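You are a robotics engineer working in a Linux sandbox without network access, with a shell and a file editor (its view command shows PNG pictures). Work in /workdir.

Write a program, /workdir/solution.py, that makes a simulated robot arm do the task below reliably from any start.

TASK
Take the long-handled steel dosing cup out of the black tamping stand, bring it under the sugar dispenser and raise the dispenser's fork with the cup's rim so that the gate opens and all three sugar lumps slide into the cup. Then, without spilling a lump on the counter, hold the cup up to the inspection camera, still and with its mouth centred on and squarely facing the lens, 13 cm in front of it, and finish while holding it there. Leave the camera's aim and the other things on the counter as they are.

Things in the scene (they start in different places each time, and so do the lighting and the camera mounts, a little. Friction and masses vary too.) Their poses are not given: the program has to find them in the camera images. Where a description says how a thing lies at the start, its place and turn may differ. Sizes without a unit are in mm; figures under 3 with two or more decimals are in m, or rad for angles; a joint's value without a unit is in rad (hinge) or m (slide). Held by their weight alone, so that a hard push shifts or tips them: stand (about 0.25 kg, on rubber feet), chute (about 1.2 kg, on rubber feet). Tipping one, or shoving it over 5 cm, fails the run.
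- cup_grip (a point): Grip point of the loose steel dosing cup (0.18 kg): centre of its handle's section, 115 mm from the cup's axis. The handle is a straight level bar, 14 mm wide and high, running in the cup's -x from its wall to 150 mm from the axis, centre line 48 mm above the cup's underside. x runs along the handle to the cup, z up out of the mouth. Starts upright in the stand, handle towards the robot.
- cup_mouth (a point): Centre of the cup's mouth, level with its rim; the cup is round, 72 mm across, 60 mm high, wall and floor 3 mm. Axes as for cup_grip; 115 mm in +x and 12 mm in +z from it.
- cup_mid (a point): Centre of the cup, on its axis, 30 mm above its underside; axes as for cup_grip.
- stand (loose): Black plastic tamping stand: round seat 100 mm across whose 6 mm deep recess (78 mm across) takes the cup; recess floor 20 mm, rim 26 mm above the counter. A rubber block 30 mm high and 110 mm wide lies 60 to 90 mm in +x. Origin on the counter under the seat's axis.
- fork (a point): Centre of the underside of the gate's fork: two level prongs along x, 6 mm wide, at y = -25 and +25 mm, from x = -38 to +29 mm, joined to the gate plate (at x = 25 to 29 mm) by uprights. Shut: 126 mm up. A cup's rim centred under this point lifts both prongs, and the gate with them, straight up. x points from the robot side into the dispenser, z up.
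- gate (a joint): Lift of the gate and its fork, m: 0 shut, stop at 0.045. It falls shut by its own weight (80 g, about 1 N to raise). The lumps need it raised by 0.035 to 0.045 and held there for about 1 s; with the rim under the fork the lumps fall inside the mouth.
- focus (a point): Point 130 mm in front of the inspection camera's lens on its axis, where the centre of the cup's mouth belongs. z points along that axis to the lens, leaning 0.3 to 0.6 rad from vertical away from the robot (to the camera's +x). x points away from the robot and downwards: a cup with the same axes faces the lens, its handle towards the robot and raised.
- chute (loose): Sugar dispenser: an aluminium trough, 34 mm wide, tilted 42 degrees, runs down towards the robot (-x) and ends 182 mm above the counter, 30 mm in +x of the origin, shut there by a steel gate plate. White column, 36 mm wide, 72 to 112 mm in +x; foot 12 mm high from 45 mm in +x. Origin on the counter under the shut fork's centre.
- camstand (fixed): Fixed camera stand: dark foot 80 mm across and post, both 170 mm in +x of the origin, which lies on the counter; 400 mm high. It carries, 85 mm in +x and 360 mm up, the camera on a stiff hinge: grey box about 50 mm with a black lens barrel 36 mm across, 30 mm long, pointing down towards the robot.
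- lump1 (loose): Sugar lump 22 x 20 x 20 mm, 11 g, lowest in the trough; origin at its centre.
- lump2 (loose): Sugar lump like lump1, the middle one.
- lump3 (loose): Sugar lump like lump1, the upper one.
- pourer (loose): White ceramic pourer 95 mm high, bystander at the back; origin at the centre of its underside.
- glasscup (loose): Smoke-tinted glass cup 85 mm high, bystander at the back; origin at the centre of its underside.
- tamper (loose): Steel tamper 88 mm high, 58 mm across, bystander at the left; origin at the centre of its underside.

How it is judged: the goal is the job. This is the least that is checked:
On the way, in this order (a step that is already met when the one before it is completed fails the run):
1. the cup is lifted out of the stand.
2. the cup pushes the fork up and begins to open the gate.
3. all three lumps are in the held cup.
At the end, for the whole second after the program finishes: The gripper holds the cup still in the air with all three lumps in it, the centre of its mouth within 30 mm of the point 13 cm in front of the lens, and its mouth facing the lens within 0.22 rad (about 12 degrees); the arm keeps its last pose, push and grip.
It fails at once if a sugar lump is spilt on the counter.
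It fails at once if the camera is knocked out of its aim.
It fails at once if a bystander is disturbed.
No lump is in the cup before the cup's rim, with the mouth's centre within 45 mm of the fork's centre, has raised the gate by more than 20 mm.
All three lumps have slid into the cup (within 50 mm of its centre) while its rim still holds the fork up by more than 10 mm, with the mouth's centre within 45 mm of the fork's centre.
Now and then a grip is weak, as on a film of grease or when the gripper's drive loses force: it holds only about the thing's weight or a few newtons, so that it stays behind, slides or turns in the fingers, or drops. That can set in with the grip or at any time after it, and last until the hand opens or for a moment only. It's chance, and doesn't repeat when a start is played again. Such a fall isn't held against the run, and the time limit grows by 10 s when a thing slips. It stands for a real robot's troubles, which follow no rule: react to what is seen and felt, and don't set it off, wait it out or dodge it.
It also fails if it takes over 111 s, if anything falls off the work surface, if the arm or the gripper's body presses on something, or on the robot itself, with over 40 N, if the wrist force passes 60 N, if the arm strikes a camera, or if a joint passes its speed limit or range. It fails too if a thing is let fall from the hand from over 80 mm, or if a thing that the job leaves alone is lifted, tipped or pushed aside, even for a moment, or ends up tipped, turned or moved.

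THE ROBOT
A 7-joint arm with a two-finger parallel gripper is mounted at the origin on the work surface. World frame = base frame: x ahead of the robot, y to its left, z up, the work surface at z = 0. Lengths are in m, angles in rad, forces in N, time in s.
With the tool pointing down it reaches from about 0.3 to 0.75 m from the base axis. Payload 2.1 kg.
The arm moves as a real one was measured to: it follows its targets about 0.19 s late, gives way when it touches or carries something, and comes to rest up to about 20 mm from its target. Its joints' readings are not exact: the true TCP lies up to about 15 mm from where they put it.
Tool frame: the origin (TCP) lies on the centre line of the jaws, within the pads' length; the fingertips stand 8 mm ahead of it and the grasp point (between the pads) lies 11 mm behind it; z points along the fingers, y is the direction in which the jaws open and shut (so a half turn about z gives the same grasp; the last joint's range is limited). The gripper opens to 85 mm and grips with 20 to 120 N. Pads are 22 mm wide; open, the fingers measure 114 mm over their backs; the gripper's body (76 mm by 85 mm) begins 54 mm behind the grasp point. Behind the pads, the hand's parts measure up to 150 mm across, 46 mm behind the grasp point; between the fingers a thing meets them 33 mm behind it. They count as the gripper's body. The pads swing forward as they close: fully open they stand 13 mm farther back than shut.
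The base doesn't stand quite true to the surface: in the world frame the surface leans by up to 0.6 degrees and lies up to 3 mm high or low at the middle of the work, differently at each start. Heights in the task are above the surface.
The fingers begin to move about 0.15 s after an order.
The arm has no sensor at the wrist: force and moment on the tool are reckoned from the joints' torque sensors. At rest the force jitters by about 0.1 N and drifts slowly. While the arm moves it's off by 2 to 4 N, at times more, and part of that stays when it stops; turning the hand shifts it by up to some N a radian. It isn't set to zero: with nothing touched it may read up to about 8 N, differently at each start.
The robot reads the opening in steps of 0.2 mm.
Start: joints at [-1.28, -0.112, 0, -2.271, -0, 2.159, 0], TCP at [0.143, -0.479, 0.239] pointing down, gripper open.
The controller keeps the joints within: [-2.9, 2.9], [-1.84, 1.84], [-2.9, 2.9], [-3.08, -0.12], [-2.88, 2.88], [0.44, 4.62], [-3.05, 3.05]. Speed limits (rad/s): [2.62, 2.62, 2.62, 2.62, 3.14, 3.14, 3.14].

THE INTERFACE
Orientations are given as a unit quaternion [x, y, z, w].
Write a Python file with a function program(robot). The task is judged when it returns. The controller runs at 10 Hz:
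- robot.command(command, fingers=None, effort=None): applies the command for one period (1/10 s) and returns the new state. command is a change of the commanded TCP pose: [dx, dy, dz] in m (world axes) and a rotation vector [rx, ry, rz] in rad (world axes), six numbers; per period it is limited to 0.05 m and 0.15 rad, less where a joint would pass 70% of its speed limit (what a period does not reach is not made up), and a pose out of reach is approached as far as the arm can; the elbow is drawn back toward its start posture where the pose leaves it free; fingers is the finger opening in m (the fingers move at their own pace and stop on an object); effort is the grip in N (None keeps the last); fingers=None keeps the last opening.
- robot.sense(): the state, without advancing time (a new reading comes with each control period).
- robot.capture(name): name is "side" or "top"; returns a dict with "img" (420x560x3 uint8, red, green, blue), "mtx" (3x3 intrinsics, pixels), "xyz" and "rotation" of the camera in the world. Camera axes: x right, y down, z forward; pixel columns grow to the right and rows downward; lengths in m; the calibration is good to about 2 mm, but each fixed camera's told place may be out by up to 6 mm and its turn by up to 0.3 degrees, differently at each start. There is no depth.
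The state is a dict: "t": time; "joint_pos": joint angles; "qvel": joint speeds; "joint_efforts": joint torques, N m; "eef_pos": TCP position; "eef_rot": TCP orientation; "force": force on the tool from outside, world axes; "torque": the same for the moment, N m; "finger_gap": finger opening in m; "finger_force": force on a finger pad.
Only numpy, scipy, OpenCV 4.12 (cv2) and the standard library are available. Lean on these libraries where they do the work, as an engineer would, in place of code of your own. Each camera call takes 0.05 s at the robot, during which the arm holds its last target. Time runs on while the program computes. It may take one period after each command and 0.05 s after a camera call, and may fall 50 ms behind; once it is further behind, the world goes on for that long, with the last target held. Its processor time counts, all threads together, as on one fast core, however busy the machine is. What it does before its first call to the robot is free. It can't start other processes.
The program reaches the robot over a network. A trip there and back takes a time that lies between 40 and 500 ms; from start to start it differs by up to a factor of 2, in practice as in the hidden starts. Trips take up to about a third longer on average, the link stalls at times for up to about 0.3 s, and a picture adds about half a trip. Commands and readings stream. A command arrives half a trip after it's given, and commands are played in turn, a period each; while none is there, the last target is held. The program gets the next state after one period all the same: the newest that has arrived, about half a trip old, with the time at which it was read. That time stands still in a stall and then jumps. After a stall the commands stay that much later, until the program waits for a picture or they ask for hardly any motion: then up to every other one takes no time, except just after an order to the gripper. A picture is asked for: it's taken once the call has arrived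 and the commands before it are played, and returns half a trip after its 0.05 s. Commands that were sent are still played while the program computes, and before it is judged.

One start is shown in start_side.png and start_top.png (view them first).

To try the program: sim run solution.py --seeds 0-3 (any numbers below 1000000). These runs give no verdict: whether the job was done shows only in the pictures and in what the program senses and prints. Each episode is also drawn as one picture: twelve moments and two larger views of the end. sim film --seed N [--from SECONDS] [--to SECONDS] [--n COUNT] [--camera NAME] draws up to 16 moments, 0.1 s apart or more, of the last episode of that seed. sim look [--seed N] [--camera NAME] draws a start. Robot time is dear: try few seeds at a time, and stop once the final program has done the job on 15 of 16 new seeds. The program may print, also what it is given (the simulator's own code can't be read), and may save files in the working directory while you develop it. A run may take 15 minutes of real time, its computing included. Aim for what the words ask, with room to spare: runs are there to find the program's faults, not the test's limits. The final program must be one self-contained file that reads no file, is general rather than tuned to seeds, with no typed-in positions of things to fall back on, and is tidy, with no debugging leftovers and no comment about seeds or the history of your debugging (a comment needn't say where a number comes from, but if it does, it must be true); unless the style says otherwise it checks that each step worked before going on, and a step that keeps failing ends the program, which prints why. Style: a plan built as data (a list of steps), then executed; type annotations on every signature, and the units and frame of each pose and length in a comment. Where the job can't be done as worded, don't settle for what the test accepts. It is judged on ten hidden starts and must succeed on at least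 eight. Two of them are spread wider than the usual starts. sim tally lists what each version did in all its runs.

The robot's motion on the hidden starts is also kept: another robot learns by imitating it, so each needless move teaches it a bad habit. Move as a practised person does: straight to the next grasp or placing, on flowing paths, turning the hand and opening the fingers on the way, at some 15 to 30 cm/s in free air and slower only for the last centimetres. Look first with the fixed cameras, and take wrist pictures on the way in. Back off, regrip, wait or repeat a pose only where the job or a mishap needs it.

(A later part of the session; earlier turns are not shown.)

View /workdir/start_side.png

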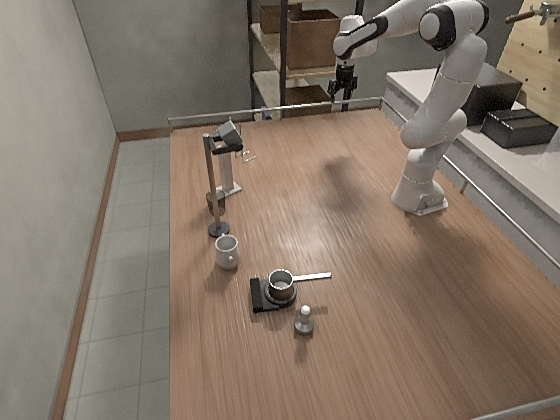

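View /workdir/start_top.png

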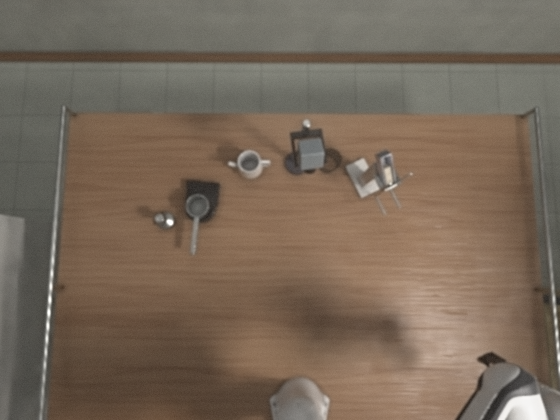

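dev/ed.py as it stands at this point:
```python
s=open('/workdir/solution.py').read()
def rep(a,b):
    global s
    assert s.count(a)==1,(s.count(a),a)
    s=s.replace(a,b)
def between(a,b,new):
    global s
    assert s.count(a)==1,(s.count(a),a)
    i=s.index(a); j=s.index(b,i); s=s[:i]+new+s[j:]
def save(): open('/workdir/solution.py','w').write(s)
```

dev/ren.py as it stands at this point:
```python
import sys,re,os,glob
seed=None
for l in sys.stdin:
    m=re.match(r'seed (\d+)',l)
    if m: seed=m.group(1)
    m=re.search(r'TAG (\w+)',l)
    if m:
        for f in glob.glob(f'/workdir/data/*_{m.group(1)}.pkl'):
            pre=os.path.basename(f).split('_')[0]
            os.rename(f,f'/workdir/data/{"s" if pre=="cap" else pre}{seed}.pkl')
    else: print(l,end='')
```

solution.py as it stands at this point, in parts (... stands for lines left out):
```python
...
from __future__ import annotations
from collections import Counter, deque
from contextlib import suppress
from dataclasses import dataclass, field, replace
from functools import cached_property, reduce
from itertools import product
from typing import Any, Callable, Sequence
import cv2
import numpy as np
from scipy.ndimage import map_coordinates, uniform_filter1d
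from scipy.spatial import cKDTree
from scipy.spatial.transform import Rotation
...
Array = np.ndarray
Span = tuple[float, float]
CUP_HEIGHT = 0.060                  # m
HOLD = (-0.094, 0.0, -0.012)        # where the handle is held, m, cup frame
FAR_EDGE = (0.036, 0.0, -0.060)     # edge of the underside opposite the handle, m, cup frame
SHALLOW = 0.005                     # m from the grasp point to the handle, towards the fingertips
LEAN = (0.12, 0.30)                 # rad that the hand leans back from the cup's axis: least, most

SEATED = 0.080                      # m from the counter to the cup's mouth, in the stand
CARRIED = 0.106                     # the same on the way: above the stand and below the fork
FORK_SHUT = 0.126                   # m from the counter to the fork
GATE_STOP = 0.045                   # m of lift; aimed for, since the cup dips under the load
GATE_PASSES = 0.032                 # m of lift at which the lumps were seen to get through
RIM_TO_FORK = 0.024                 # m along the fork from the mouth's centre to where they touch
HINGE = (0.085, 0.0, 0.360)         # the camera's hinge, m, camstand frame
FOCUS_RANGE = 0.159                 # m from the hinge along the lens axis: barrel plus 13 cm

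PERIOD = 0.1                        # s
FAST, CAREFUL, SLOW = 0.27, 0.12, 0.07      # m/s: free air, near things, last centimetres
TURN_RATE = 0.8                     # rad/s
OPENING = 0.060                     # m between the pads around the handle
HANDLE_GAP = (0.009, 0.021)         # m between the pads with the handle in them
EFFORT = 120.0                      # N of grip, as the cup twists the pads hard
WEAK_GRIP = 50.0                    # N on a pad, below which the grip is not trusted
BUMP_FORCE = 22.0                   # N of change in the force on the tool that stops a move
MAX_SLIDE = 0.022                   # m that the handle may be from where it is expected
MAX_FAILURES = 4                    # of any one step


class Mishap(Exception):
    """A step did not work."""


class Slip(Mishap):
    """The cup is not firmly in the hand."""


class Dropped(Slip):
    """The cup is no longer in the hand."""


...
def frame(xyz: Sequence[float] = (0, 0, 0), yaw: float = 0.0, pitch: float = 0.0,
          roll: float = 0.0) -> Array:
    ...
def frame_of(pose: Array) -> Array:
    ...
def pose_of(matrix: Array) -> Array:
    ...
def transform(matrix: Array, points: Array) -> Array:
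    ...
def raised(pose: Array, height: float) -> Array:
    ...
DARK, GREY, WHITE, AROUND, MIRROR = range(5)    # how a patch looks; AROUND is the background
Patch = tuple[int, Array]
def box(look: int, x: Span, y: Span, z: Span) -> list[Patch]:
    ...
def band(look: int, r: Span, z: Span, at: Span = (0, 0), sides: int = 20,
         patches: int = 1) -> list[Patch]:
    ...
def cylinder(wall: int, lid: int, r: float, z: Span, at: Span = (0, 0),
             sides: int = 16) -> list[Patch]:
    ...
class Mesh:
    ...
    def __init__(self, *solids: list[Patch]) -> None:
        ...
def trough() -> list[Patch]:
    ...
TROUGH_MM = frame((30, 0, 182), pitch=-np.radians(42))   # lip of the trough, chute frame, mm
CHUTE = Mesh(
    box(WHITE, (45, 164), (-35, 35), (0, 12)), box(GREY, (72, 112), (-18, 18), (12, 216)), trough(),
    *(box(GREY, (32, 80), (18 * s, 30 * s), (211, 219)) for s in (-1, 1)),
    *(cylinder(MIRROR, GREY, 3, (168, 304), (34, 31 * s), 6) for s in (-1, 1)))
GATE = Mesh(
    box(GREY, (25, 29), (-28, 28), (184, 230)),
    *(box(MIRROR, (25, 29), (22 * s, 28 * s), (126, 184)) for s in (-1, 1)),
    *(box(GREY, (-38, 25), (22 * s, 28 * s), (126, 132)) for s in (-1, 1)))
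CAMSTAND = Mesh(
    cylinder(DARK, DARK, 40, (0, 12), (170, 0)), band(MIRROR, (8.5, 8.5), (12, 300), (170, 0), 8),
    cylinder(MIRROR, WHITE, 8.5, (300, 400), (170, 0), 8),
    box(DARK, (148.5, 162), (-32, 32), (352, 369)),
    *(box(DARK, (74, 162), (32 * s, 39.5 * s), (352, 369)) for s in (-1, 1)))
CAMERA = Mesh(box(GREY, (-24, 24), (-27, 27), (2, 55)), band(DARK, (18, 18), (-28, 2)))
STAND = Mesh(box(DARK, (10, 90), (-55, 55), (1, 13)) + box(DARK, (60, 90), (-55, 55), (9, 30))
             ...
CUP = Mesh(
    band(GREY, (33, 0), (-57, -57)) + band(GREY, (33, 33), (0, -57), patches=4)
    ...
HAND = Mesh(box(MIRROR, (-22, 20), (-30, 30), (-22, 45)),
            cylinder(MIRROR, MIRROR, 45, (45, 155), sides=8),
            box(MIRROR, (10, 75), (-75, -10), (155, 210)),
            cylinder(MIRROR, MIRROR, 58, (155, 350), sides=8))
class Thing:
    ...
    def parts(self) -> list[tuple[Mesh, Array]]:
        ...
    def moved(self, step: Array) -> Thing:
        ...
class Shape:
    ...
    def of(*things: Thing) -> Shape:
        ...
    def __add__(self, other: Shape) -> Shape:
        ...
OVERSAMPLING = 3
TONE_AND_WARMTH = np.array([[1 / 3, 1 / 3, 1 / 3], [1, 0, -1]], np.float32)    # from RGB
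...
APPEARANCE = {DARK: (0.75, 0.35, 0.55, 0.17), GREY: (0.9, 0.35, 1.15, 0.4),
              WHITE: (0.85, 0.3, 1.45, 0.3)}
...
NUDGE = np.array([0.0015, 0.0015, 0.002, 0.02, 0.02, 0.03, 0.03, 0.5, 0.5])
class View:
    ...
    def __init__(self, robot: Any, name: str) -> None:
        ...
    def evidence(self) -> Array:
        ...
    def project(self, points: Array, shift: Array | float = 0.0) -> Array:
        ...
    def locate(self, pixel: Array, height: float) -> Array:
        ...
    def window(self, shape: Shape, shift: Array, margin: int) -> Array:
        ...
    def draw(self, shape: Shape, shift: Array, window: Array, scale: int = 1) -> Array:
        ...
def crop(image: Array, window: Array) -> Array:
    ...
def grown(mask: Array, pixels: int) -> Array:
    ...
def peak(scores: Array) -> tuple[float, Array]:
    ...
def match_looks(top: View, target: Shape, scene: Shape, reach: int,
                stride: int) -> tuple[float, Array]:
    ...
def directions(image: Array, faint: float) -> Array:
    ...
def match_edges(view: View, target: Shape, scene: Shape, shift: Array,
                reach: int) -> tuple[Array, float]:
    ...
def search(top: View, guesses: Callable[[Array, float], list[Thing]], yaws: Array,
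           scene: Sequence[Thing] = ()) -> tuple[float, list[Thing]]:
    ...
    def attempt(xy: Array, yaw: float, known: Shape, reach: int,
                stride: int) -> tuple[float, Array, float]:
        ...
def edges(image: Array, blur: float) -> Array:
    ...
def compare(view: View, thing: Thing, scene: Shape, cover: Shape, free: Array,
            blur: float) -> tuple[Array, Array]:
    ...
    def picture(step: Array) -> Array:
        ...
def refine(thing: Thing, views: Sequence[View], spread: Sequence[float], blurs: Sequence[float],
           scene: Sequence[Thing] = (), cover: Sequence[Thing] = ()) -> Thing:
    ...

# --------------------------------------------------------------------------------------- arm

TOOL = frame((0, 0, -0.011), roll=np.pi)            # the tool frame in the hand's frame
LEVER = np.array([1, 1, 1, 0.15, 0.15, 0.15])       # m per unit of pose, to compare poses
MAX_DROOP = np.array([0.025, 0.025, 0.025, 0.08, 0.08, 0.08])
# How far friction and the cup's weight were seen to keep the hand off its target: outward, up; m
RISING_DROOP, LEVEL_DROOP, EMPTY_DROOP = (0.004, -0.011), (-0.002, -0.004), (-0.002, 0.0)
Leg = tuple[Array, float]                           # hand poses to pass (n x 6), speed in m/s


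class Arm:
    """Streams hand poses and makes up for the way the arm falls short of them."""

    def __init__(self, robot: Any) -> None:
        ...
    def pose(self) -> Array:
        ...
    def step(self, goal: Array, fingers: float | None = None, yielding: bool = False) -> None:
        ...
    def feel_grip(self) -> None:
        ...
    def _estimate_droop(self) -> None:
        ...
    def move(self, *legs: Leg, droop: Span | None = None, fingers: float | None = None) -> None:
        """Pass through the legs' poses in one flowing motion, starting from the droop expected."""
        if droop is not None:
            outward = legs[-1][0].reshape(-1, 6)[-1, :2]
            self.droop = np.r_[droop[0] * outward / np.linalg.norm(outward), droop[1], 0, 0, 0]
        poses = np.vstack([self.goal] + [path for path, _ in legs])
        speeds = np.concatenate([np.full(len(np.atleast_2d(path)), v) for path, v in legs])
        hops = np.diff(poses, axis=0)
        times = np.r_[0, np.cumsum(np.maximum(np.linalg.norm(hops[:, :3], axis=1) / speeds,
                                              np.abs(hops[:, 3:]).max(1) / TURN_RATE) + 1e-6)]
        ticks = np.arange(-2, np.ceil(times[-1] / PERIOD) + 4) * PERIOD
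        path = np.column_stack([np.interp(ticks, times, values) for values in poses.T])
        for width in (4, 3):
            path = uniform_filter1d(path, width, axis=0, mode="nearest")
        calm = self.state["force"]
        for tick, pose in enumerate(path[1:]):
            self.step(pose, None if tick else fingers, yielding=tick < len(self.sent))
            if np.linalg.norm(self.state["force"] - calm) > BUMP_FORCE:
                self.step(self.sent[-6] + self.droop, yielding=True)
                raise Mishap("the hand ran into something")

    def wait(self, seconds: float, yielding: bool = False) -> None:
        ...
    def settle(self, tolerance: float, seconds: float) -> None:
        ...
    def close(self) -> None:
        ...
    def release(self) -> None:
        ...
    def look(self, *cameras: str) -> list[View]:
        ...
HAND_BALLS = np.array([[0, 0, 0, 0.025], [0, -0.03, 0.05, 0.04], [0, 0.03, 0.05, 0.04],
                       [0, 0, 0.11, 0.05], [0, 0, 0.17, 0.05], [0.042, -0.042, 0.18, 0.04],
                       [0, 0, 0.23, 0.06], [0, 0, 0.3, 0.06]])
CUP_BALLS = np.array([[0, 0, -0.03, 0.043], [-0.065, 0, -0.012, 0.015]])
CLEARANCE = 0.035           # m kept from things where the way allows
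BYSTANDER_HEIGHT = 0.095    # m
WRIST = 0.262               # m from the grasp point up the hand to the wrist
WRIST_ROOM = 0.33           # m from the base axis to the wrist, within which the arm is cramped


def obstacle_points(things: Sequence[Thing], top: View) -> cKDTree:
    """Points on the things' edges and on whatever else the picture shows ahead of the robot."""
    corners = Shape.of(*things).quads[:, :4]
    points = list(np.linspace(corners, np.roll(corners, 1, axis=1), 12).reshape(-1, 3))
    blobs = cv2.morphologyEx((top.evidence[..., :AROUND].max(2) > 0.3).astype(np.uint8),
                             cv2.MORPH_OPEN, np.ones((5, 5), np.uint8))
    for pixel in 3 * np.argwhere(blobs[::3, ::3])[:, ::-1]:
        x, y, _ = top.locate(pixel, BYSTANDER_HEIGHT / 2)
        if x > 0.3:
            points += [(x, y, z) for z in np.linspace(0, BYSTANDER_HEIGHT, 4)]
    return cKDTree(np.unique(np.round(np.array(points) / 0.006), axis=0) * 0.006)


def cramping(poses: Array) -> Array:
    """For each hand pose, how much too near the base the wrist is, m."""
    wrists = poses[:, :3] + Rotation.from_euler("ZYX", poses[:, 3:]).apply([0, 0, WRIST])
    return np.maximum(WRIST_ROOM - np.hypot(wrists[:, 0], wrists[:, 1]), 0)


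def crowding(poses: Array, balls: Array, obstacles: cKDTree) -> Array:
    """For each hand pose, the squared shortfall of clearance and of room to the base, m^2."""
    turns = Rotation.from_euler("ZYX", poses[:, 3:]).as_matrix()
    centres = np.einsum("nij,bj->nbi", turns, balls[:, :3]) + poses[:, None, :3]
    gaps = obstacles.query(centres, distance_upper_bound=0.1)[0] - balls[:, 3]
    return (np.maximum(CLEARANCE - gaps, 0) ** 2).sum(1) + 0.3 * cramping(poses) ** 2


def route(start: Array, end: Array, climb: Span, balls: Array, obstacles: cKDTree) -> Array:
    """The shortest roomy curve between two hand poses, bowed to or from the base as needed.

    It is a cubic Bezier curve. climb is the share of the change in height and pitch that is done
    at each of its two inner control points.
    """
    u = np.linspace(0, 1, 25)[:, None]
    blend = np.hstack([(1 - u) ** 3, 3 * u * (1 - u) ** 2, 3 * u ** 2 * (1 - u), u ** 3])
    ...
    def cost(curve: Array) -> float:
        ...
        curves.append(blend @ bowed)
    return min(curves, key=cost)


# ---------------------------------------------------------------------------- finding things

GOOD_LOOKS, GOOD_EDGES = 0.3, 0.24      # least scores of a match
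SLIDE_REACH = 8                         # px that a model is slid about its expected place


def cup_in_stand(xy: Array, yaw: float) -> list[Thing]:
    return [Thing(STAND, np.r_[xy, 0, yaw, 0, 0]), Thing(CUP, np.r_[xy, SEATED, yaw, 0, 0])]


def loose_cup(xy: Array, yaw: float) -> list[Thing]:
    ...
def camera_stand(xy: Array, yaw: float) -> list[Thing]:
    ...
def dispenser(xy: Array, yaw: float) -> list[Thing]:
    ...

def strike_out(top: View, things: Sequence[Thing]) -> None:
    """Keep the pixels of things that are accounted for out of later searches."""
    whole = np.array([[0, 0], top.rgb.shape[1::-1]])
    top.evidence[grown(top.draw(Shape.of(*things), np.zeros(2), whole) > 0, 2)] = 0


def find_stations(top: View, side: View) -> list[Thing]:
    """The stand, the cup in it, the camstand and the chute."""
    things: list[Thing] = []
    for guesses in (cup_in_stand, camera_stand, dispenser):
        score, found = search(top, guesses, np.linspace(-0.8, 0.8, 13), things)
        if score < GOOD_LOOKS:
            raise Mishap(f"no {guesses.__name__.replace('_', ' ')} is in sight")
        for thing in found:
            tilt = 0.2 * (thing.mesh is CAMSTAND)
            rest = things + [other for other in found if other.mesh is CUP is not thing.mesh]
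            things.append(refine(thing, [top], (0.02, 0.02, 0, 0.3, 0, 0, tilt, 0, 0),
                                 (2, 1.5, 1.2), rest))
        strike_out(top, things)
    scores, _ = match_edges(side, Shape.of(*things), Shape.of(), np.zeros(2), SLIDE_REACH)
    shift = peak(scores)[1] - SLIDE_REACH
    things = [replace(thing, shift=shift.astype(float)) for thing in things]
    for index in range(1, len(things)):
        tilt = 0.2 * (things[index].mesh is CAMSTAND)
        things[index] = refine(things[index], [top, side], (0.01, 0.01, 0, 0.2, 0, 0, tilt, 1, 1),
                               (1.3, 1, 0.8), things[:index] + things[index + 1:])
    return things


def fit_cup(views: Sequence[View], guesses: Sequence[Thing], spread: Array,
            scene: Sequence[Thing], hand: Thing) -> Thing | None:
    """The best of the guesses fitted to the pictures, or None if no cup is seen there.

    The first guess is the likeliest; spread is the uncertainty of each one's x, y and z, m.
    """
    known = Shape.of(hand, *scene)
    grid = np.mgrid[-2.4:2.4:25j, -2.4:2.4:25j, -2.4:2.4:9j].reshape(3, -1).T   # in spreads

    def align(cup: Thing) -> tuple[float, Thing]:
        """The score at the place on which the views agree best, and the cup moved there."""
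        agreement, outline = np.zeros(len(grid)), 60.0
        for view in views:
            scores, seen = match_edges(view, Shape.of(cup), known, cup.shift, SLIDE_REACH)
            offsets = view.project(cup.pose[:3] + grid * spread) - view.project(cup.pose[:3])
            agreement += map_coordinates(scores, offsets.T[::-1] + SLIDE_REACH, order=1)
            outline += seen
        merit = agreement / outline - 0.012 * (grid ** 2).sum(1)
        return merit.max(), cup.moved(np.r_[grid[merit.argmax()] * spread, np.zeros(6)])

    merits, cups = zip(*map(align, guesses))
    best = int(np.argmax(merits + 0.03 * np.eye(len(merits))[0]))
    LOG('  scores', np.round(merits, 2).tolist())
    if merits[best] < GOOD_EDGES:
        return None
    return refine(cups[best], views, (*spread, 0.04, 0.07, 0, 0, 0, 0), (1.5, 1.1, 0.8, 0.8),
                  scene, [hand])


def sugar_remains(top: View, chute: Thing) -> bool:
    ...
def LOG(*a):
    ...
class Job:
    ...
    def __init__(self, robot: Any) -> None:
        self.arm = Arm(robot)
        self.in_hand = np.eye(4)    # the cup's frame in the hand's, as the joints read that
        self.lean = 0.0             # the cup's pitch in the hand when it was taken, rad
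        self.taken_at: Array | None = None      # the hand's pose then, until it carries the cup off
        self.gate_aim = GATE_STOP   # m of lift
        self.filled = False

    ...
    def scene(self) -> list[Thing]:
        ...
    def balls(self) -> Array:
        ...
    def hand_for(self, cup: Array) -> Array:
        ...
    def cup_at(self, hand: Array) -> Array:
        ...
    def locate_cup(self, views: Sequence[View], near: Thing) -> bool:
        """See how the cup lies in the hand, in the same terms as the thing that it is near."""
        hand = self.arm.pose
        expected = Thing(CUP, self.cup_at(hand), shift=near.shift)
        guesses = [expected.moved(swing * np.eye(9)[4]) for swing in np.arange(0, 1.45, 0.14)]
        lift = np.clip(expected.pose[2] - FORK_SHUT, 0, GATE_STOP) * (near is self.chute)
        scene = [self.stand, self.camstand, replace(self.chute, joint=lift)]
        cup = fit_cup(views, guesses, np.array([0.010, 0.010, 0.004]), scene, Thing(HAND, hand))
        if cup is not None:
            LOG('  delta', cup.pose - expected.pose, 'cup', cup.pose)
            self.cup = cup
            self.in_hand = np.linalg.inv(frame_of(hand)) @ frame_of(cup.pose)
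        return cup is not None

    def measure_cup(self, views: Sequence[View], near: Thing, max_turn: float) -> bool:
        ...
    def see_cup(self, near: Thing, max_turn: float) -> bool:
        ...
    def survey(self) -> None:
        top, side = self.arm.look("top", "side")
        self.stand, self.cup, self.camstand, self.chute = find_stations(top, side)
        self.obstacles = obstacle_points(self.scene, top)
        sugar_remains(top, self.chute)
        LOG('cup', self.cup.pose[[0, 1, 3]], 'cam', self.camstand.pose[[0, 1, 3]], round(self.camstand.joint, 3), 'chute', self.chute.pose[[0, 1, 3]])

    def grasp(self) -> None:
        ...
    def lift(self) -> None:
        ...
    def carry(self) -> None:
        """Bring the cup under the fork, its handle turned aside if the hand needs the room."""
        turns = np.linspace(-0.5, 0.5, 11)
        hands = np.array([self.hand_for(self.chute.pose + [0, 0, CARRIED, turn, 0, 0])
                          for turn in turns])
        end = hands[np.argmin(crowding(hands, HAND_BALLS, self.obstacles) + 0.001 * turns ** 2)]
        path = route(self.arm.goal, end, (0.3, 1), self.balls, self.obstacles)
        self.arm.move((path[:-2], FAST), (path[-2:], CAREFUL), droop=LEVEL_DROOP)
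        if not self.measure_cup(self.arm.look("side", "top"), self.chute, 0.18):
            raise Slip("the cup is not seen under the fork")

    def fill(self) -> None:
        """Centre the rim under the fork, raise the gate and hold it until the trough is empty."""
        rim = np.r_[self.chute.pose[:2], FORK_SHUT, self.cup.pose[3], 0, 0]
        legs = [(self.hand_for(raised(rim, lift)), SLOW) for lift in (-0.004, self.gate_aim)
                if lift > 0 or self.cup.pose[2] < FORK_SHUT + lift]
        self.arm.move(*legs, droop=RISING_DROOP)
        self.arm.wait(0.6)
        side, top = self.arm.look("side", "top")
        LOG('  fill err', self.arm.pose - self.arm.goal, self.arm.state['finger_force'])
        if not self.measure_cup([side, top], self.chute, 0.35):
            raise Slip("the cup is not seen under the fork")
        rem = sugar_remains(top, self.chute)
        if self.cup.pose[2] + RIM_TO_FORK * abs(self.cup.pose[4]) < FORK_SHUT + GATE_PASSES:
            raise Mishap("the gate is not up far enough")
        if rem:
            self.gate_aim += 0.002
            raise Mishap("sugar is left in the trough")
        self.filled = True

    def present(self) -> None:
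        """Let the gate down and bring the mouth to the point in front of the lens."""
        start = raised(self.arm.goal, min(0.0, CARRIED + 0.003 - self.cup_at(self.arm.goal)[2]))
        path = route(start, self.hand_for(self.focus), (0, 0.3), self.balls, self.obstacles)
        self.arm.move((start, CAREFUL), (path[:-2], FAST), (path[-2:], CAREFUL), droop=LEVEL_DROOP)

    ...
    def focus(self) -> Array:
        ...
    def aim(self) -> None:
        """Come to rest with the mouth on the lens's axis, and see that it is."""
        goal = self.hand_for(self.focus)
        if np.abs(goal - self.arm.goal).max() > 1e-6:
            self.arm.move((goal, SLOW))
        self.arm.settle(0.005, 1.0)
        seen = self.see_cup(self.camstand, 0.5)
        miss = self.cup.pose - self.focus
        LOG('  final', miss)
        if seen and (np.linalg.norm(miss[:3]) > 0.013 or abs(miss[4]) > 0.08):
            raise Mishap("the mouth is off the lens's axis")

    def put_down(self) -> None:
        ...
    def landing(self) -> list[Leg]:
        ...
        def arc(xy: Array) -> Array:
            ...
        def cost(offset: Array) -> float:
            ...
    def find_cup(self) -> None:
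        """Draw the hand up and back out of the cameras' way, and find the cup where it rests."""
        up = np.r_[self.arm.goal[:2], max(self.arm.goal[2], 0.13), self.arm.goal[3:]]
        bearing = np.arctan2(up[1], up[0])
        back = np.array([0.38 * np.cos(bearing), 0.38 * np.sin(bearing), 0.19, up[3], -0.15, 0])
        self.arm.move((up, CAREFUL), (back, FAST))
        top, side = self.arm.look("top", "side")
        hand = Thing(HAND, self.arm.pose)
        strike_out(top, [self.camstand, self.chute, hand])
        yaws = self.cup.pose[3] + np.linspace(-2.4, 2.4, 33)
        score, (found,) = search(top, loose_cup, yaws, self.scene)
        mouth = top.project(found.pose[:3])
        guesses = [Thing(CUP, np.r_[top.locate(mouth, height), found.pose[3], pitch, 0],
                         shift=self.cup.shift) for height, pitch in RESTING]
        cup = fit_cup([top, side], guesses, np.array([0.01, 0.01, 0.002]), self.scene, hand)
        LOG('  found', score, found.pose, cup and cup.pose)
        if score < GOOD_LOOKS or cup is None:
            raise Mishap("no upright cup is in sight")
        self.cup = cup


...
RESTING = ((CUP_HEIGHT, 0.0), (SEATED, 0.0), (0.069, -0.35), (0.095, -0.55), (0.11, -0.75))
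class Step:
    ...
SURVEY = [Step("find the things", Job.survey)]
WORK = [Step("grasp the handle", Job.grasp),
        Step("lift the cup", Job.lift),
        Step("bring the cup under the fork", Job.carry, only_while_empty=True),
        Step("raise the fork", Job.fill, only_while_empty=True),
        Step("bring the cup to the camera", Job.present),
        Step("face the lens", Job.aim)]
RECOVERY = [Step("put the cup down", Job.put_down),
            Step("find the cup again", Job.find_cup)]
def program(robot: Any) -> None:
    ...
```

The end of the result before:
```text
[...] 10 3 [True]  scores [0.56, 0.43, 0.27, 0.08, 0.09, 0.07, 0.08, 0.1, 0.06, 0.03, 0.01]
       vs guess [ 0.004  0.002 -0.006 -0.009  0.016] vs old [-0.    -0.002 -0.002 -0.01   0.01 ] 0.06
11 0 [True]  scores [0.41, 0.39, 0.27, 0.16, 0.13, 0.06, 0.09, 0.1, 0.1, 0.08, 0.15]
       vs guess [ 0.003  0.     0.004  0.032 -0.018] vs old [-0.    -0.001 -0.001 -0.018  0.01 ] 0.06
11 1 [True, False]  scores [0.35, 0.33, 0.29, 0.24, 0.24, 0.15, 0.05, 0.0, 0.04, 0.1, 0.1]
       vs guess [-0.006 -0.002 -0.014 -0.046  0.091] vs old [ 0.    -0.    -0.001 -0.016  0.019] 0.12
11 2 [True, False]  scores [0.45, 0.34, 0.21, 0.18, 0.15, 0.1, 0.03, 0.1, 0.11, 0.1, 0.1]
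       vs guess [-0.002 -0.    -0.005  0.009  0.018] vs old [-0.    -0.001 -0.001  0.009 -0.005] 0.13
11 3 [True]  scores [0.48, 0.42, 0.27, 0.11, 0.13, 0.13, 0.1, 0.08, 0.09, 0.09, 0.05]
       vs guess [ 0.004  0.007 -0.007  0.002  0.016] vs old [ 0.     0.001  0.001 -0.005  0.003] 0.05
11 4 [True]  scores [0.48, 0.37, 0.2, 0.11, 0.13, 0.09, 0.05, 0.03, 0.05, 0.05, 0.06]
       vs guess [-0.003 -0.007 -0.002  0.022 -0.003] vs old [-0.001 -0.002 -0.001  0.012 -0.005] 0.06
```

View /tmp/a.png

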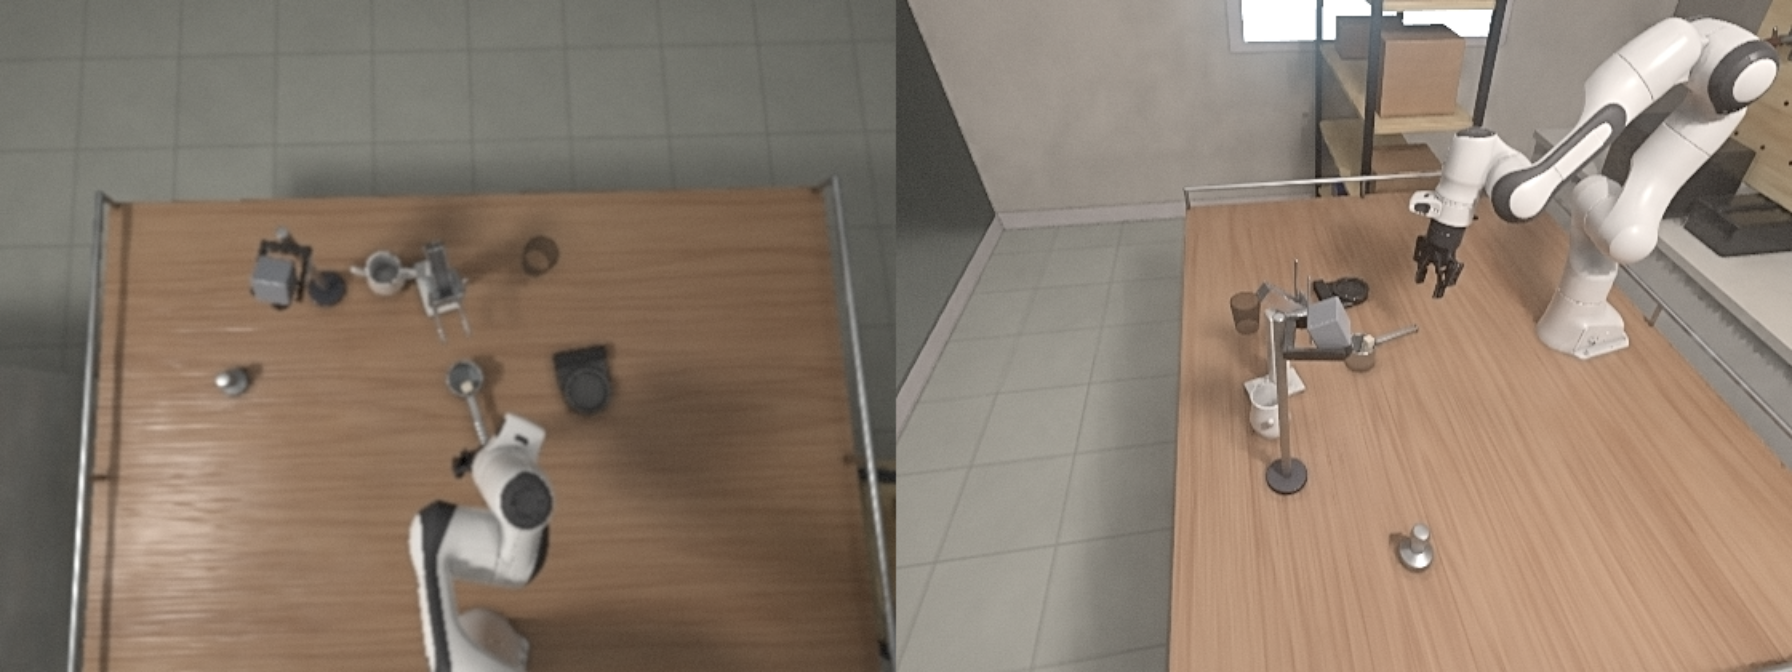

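```bash
cd /workdir; python3 - <<'E'
import sys; sys.path.insert(0,'dev')
from ed import *
rep("0.3, 0.24 ","0.3, 0.2  ")
rep("merits + 0.03 * np.eye","merits + 0.015 * np.eye")
rep("for swing in np.arange(0, 1.45, 0.14)]","for swing in SWINGS]")
rep("SLIDE_REACH = 8 ","SWINGS = np.r_[0:0.25:0.08, 0.35:1.5:0.14]    # rad that the cup may have swung down in the fingers\nSLIDE_REACH = 8 ")
rep("GATE_STOP = 0.045                   # m of lift; aimed for, since the cup dips under the load\n",
    "GATE_OPEN, GATE_STOP = 0.040, 0.045     # m of lift\nDIP = 0.009                         # m that the cup was seen to give under the gate and the lumps\n")
rep("self.gate_aim = GATE_STOP   # m of lift","self.gate_aim = GATE_OPEN   # m of lift")
between("        legs = [(self.hand_for(raised(rim, lift))","        self.arm.wait(0.6)",'''        if self.cup.pose[2] < FORK_SHUT:
            path = [raised(rim, -0.004), raised(rim, self.gate_aim + DIP)]
        else:
            path = [raised(rim, self.gate_aim)]
        self.arm.move((np.array([self.hand_for(cup) for cup in path]), SLOW), droop=RISING_DROOP)
''')
rep("self.gate_aim += 0.002","self.gate_aim = GATE_STOP")
rep("RISING_DROOP, LEVEL_DROOP, EMPTY_DROOP = (0.004, -0.011), (-0.002, -0.004), (-0.002, 0.0)",
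    "EMPTY_DROOP, LEVEL_DROOP = (-0.002, 0.0), (-0.002, -0.004)\nRISING_DROOP, TILTED_DROOP = (0.003, -0.012), (0.0, -0.008)")
rep("CARRIED + 0.003 - self.cup_at","CARRIED - 0.002 - self.cup_at")
rep("(path[-2:], CAREFUL), droop=LEVEL_DROOP)\n\n    @property","(path[-2:], CAREFUL), droop=TILTED_DROOP)\n\n    @property")
rep("> 0.013 or abs(miss[4]) > 0.08","> 0.015 or abs(miss[4]) > 0.09")
rep('raise Mishap("the hand ran into something")','raise Slip("the hand ran into something")')
rep('"""The cup is not firmly in the hand."""','"""The hold on the cup can\'t be trusted, so the cup has to be taken anew."""')
between("def obstacle_points(","def cramping",'''def obstacle_points(things: Sequence[Thing], top: View, bystanders: Array) -> cKDTree:
    """Points on the things' edges and on the bystanders (a mask of top) ahead of the robot."""
    corners = Shape.of(*things).quads[:, :4]
    points = list(np.linspace(corners, np.roll(corners, 1, axis=1), 12).reshape(-1, 3))
    for pixel in 3 * np.argwhere(bystanders[::3, ::3])[:, ::-1]:
        x, y, _ = top.locate(pixel, BYSTANDER_HEIGHT / 2)
        if x > 0.3:
            points += [(x, y, z) for z in np.linspace(0, BYSTANDER_HEIGHT, 4)]
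    return cKDTree(np.unique(np.round(np.array(points) / 0.006), axis=0) * 0.006)


''')
rep("def find_stations(",'''def unexplained(top: View) -> Array:
    """Mask of the things that have not been struck out."""
    solid = (top.evidence[..., :AROUND].max(2) > 0.3).astype(np.uint8)
    return cv2.morphologyEx(solid, cv2.MORPH_OPEN, np.ones((5, 5), np.uint8)) > 0


def find_stations(''')
rep("        self.obstacles = obstacle_points(self.scene, top)\n","        self.bystanders = unexplained(top)\n        self.obstacles = obstacle_points(self.scene, top, self.bystanders)\n")
rep("    obstacles: cKDTree\n\n    def __init__","    bystanders: Array       # mask of the top picture\n    obstacles: cKDTree\n\n    def __init__")
between("        bearing = np.arctan2(up[1], up[0])","        top, side = self.arm.look(\"top\", \"side\")\n        hand",'''        bearing = np.arctan2(up[1], up[0]) - np.copysign(0.35, up[1])
        aside = np.array([0.39 * np.cos(bearing), 0.39 * np.sin(bearing), 0.19, bearing, -0.15, 0])
        self.arm.move((up, CAREFUL), (route(up, aside, (0.3, 1), self.balls, self.obstacles), FAST))
''')
rep("        strike_out(top, [self.camstand, self.chute, hand])\n","        strike_out(top, [self.camstand, self.chute, hand])\n        top.evidence[grown(self.bystanders, 3)] = 0\n")
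save()
E
cat > dev/inject.py <<'E'
# dev only: loosen the fingers during a step, to exercise the recovery
_cur={'step':None,'n':0,'state':'armed','left':0}
for _i,_s in enumerate(WORK):
    def _w(job,_s=_s):
        _cur['step']=_s.action.__name__; _cur['n']=0; _s.action(job)
    WORK[_i]=Step(_s.name,_w,_s.only_while_empty)
def _hook(s,c,f,e):
    _cur['n']+=1
    if _cur['state']=='armed' and _cur['step']==INJ[0] and _cur['n']==INJ[1]:
        _cur['state']='on'; _cur['left']=INJ[2]; print('INJECT',INJ); return c,INJ[3],20
    if _cur['state']=='on':
        _cur['left']-=1
        if f is not None: _cur['state']='done'
        elif _cur['left']==0: _cur['state']='done'; return c,0.0,120
    return c,f,e
E
cat > dev/inj.sh <<'E'
cd /workdir; (echo "INJ=$2"; cat dev/inject.py) > /tmp/inj_$1.py; cat solution.py dev/tail.py /tmp/inj_$1.py > dev/wrapped_$1.py; sim run dev/wrapped_$1.py --seeds $1 | python3 dev/ren.py | grep -v -e peaks -e printed
E
bash dev/inj.sh 12 "('carry',8,999,0.0139)";  bash dev/inj.sh 13 "('present',10,2,0.0139)"
```

```text
seed 12: ran (35.23 s, 4.1 s of it while the program computed)
      cream 15.5
    cup [ 0.5386 -0.177  -0.1684] cam [0.4864 0.4277 0.0092] 0.339 chute [0.5818 0.0221 0.0033]
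    1.0 find the things done
      grasp [-0.0013 -0.0008  0.0009 -0.0059  0.0072  0.0052] lean 0.3 0.012077999999999998
    5.8 grasp the handle done
      scores [0.4, 0.37, 0.36, 0.3, 0.19, 0.12, 0.16, 0.11, 0.02, 0.04, 0.03, 0.08, 0.16]
      delta [ 0.0042  0.0104 -0.0039  0.0101  0.0099  0.    ] cup [ 0.5461 -0.1679  0.1175 -0.1494  0.001   0.0006]
    7.2 lift the cup done
    INJECT ('carry', 8, 999, 0.0139)
    Could not bring the cup under the fork, because the grip has gone weak; trying again.
      scores [0.32, 0.35, 0.36, 0.41, 0.45, 0.46, 0.36, 0.21, 0.11, 0.07, 0.12, 0.16, 0.09]
      delta [-0.004  -0.0087 -0.0419 -0.0355  0.4302  0.    ] cup [ 0.5729  0.0134  0.0662 -0.0244  0.4435 -0.0013]
    12.5 put the cup down done
      scores [0.06, 0.05, 0.11, 0.17, 0.2]
      found 0.48040580206107547 [ 0.2195 -0.0841  0.07    1.0256  0.      0.    ] [ 0.2307 -0.0649  0.1136  1.0672 -0.798   0.    ]
    15.5 find the cup again done
    Could not grasp the handle, because the cup has left the fingers; trying again.
    20.6 put the cup down done
      scores [0.03, 0.02, 0.05, 0.03, 0.04]
      found 0.4720415573879801 [ 0.1919 -0.0535  0.07    3.1672  0.      0.    ] None
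    Could not find the cup again, because no upright cup is in sight; trying again.
      scores [0.09, 0.07, 0.07, 0.14, 0.19]
      found 0.44159489624889187 [0.226  0.155  0.07   1.0672 0.     0.    ] None
    Could not find the cup again, because no upright cup is in sight; trying again.
      scores [0.07, 0.06, 0.11, 0.13, 0.18]
      found 0.46683082151948735 [ 0.2412 -0.022   0.07    0.9172  0.      0.    ] None
    Could not find the cup again, because no upright cup is in sight; trying again.
      scores [0.1, 0.1, 0.05, 0.13, 0.18]
      found 0.4453597723268995 [0.2046 0.1453 0.07   1.2172 0.     0.    ] None
    Giving up: could not find the cup again, because no upright cup is in sight.
seed 12 drawn, picture: /workdir/pics/film_40_12.png
1 run
seed 13: ran (34.68 s, 2.53 s of it while the program computed)
      cream 17.5
    cup [ 0.6212 -0.3212 -0.1206] cam [0.6184 0.2703 0.1255] 0.304 chute [ 0.5773 -0.074  -0.4521]
    0.9 find the things done
      grasp [-0.0015  0.0001  0.0006 -0.0087  0.0045  0.0077] lean 0.3 0.012077999999999998
    5.4 grasp the handle done
      scores [0.2, 0.18, 0.13, 0.06, 0.05, -0.01, 0.03, 0.05, -0.03, -0.02, -0.01, 0.0, 0.06]
      scores [0.53, 0.5, 0.44, 0.43, 0.42, 0.36, 0.31, 0.23, 0.0, -0.01, 0.05, 0.12, 0.13]
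      delta [ 0.0034  0.0055 -0.0009 -0.0511  0.0246  0.    ] cup [ 0.6262 -0.3184  0.1175 -0.1821  0.0161  0.0005]
    7.2 lift the cup done
      scores [0.49, 0.46, 0.41, 0.36, 0.25, 0.19, 0.12, 0.1, 0.05, 0.04, 0.03, -0.01, 0.02]
      delta [-0.0035 -0.0035 -0.0027 -0.      0.024   0.    ] cup [ 0.5706 -0.0783  0.1037 -0.434   0.0287  0.014 ]
    10.2 bring the cup under the fork done
      fill err [ 0.0001 -0.0006  0.0003  0.0006 -0.0005 -0.0015] 127.97178983688354
      scores [0.47, 0.46, 0.4, 0.32, 0.23, 0.16, 0.1, 0.03, 0.01, -0.03, -0.04, -0.03, -0.02]
      delta [ 0.0015  0.0045 -0.0081  0.0528  0.0521  0.    ] cup [ 0.5789 -0.07    0.1672 -0.3811  0.0516 -0.0014]
      cream 3.2
    13.5 raise the fork done
    INJECT ('present', 10, 2, 0.0139)
    Could not bring the cup to the camera, because the grip has gone weak; trying again.
      scores [0.13, 0.16, 0.21, 0.26, 0.37, 0.38, 0.3, 0.18, 0.03, 0.07, 0.01, 0.05, 0.05]
      delta [-0.0114  0.0025 -0.0404  0.0469  0.483   0.    ] cup [ 0.609   0.1122  0.0959 -0.0684  0.5957  0.0079]
    Could not put the cup down, because the hand ran into something; trying again.
      scores [0.24, 0.18, 0.1, 0.05, 0.05, 0.02, 0.02, 0.06, 0.1, 0.07, 0.05, 0.05, 0.07]
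      delta [ 0.014  -0.0046  0.0135 -0.0145 -0.1367  0.    ] cup [ 0.5973  0.116   0.054  -0.0791  0.4131  0.0187]
    22.4 put the cup down done
      scores [0.67, 0.55, 0.5, 0.35, 0.27]
      found 0.5810146840812647 [ 0.5679  0.1165  0.07   -0.0791  0.      0.    ] [ 0.5685  0.1166  0.0598 -0.0765 -0.0038  0.    ]
    25.4 find the cup again done
      grasp [-0.0011 -0.0049  0.0019  0.0173  0.004  -0.0118] lean 0.3 0.01188
    28.5 grasp the handle done
      scores [0.49, 0.47, 0.4, 0.33, 0.23, 0.1, 0.1, 0.06, 0.04, 0.04, 0.06, 0.07, 0.05]
      delta [ 0.0017  0.002  -0.0038 -0.0051  0.0039  0.    ] cup [ 0.5713  0.1168  0.1064 -0.0821 -0.0001  0.0039]
    30.1 lift the cup done
    31.6 bring the cup to the camera done
      scores [0.53, 0.5, 0.42, 0.38, 0.29, 0.14, 0.08, 0.07, 0.06, 0.05, 0.08, 0.09, 0.06]
      delta [-0.0008  0.0018 -0.0029  0.0161 -0.0188  0.    ] cup [ 0.6541  0.2762  0.2057  0.1405  0.2819 -0.001 ]
      final [-0.0014  0.0012 -0.0026  0.0149 -0.0224 -0.001 ]
    33.1 face the lens done
    The cup is filled and held up to the camera.
seed 13 drawn, picture: /workdir/pics/film_41_13.png
1 run
```

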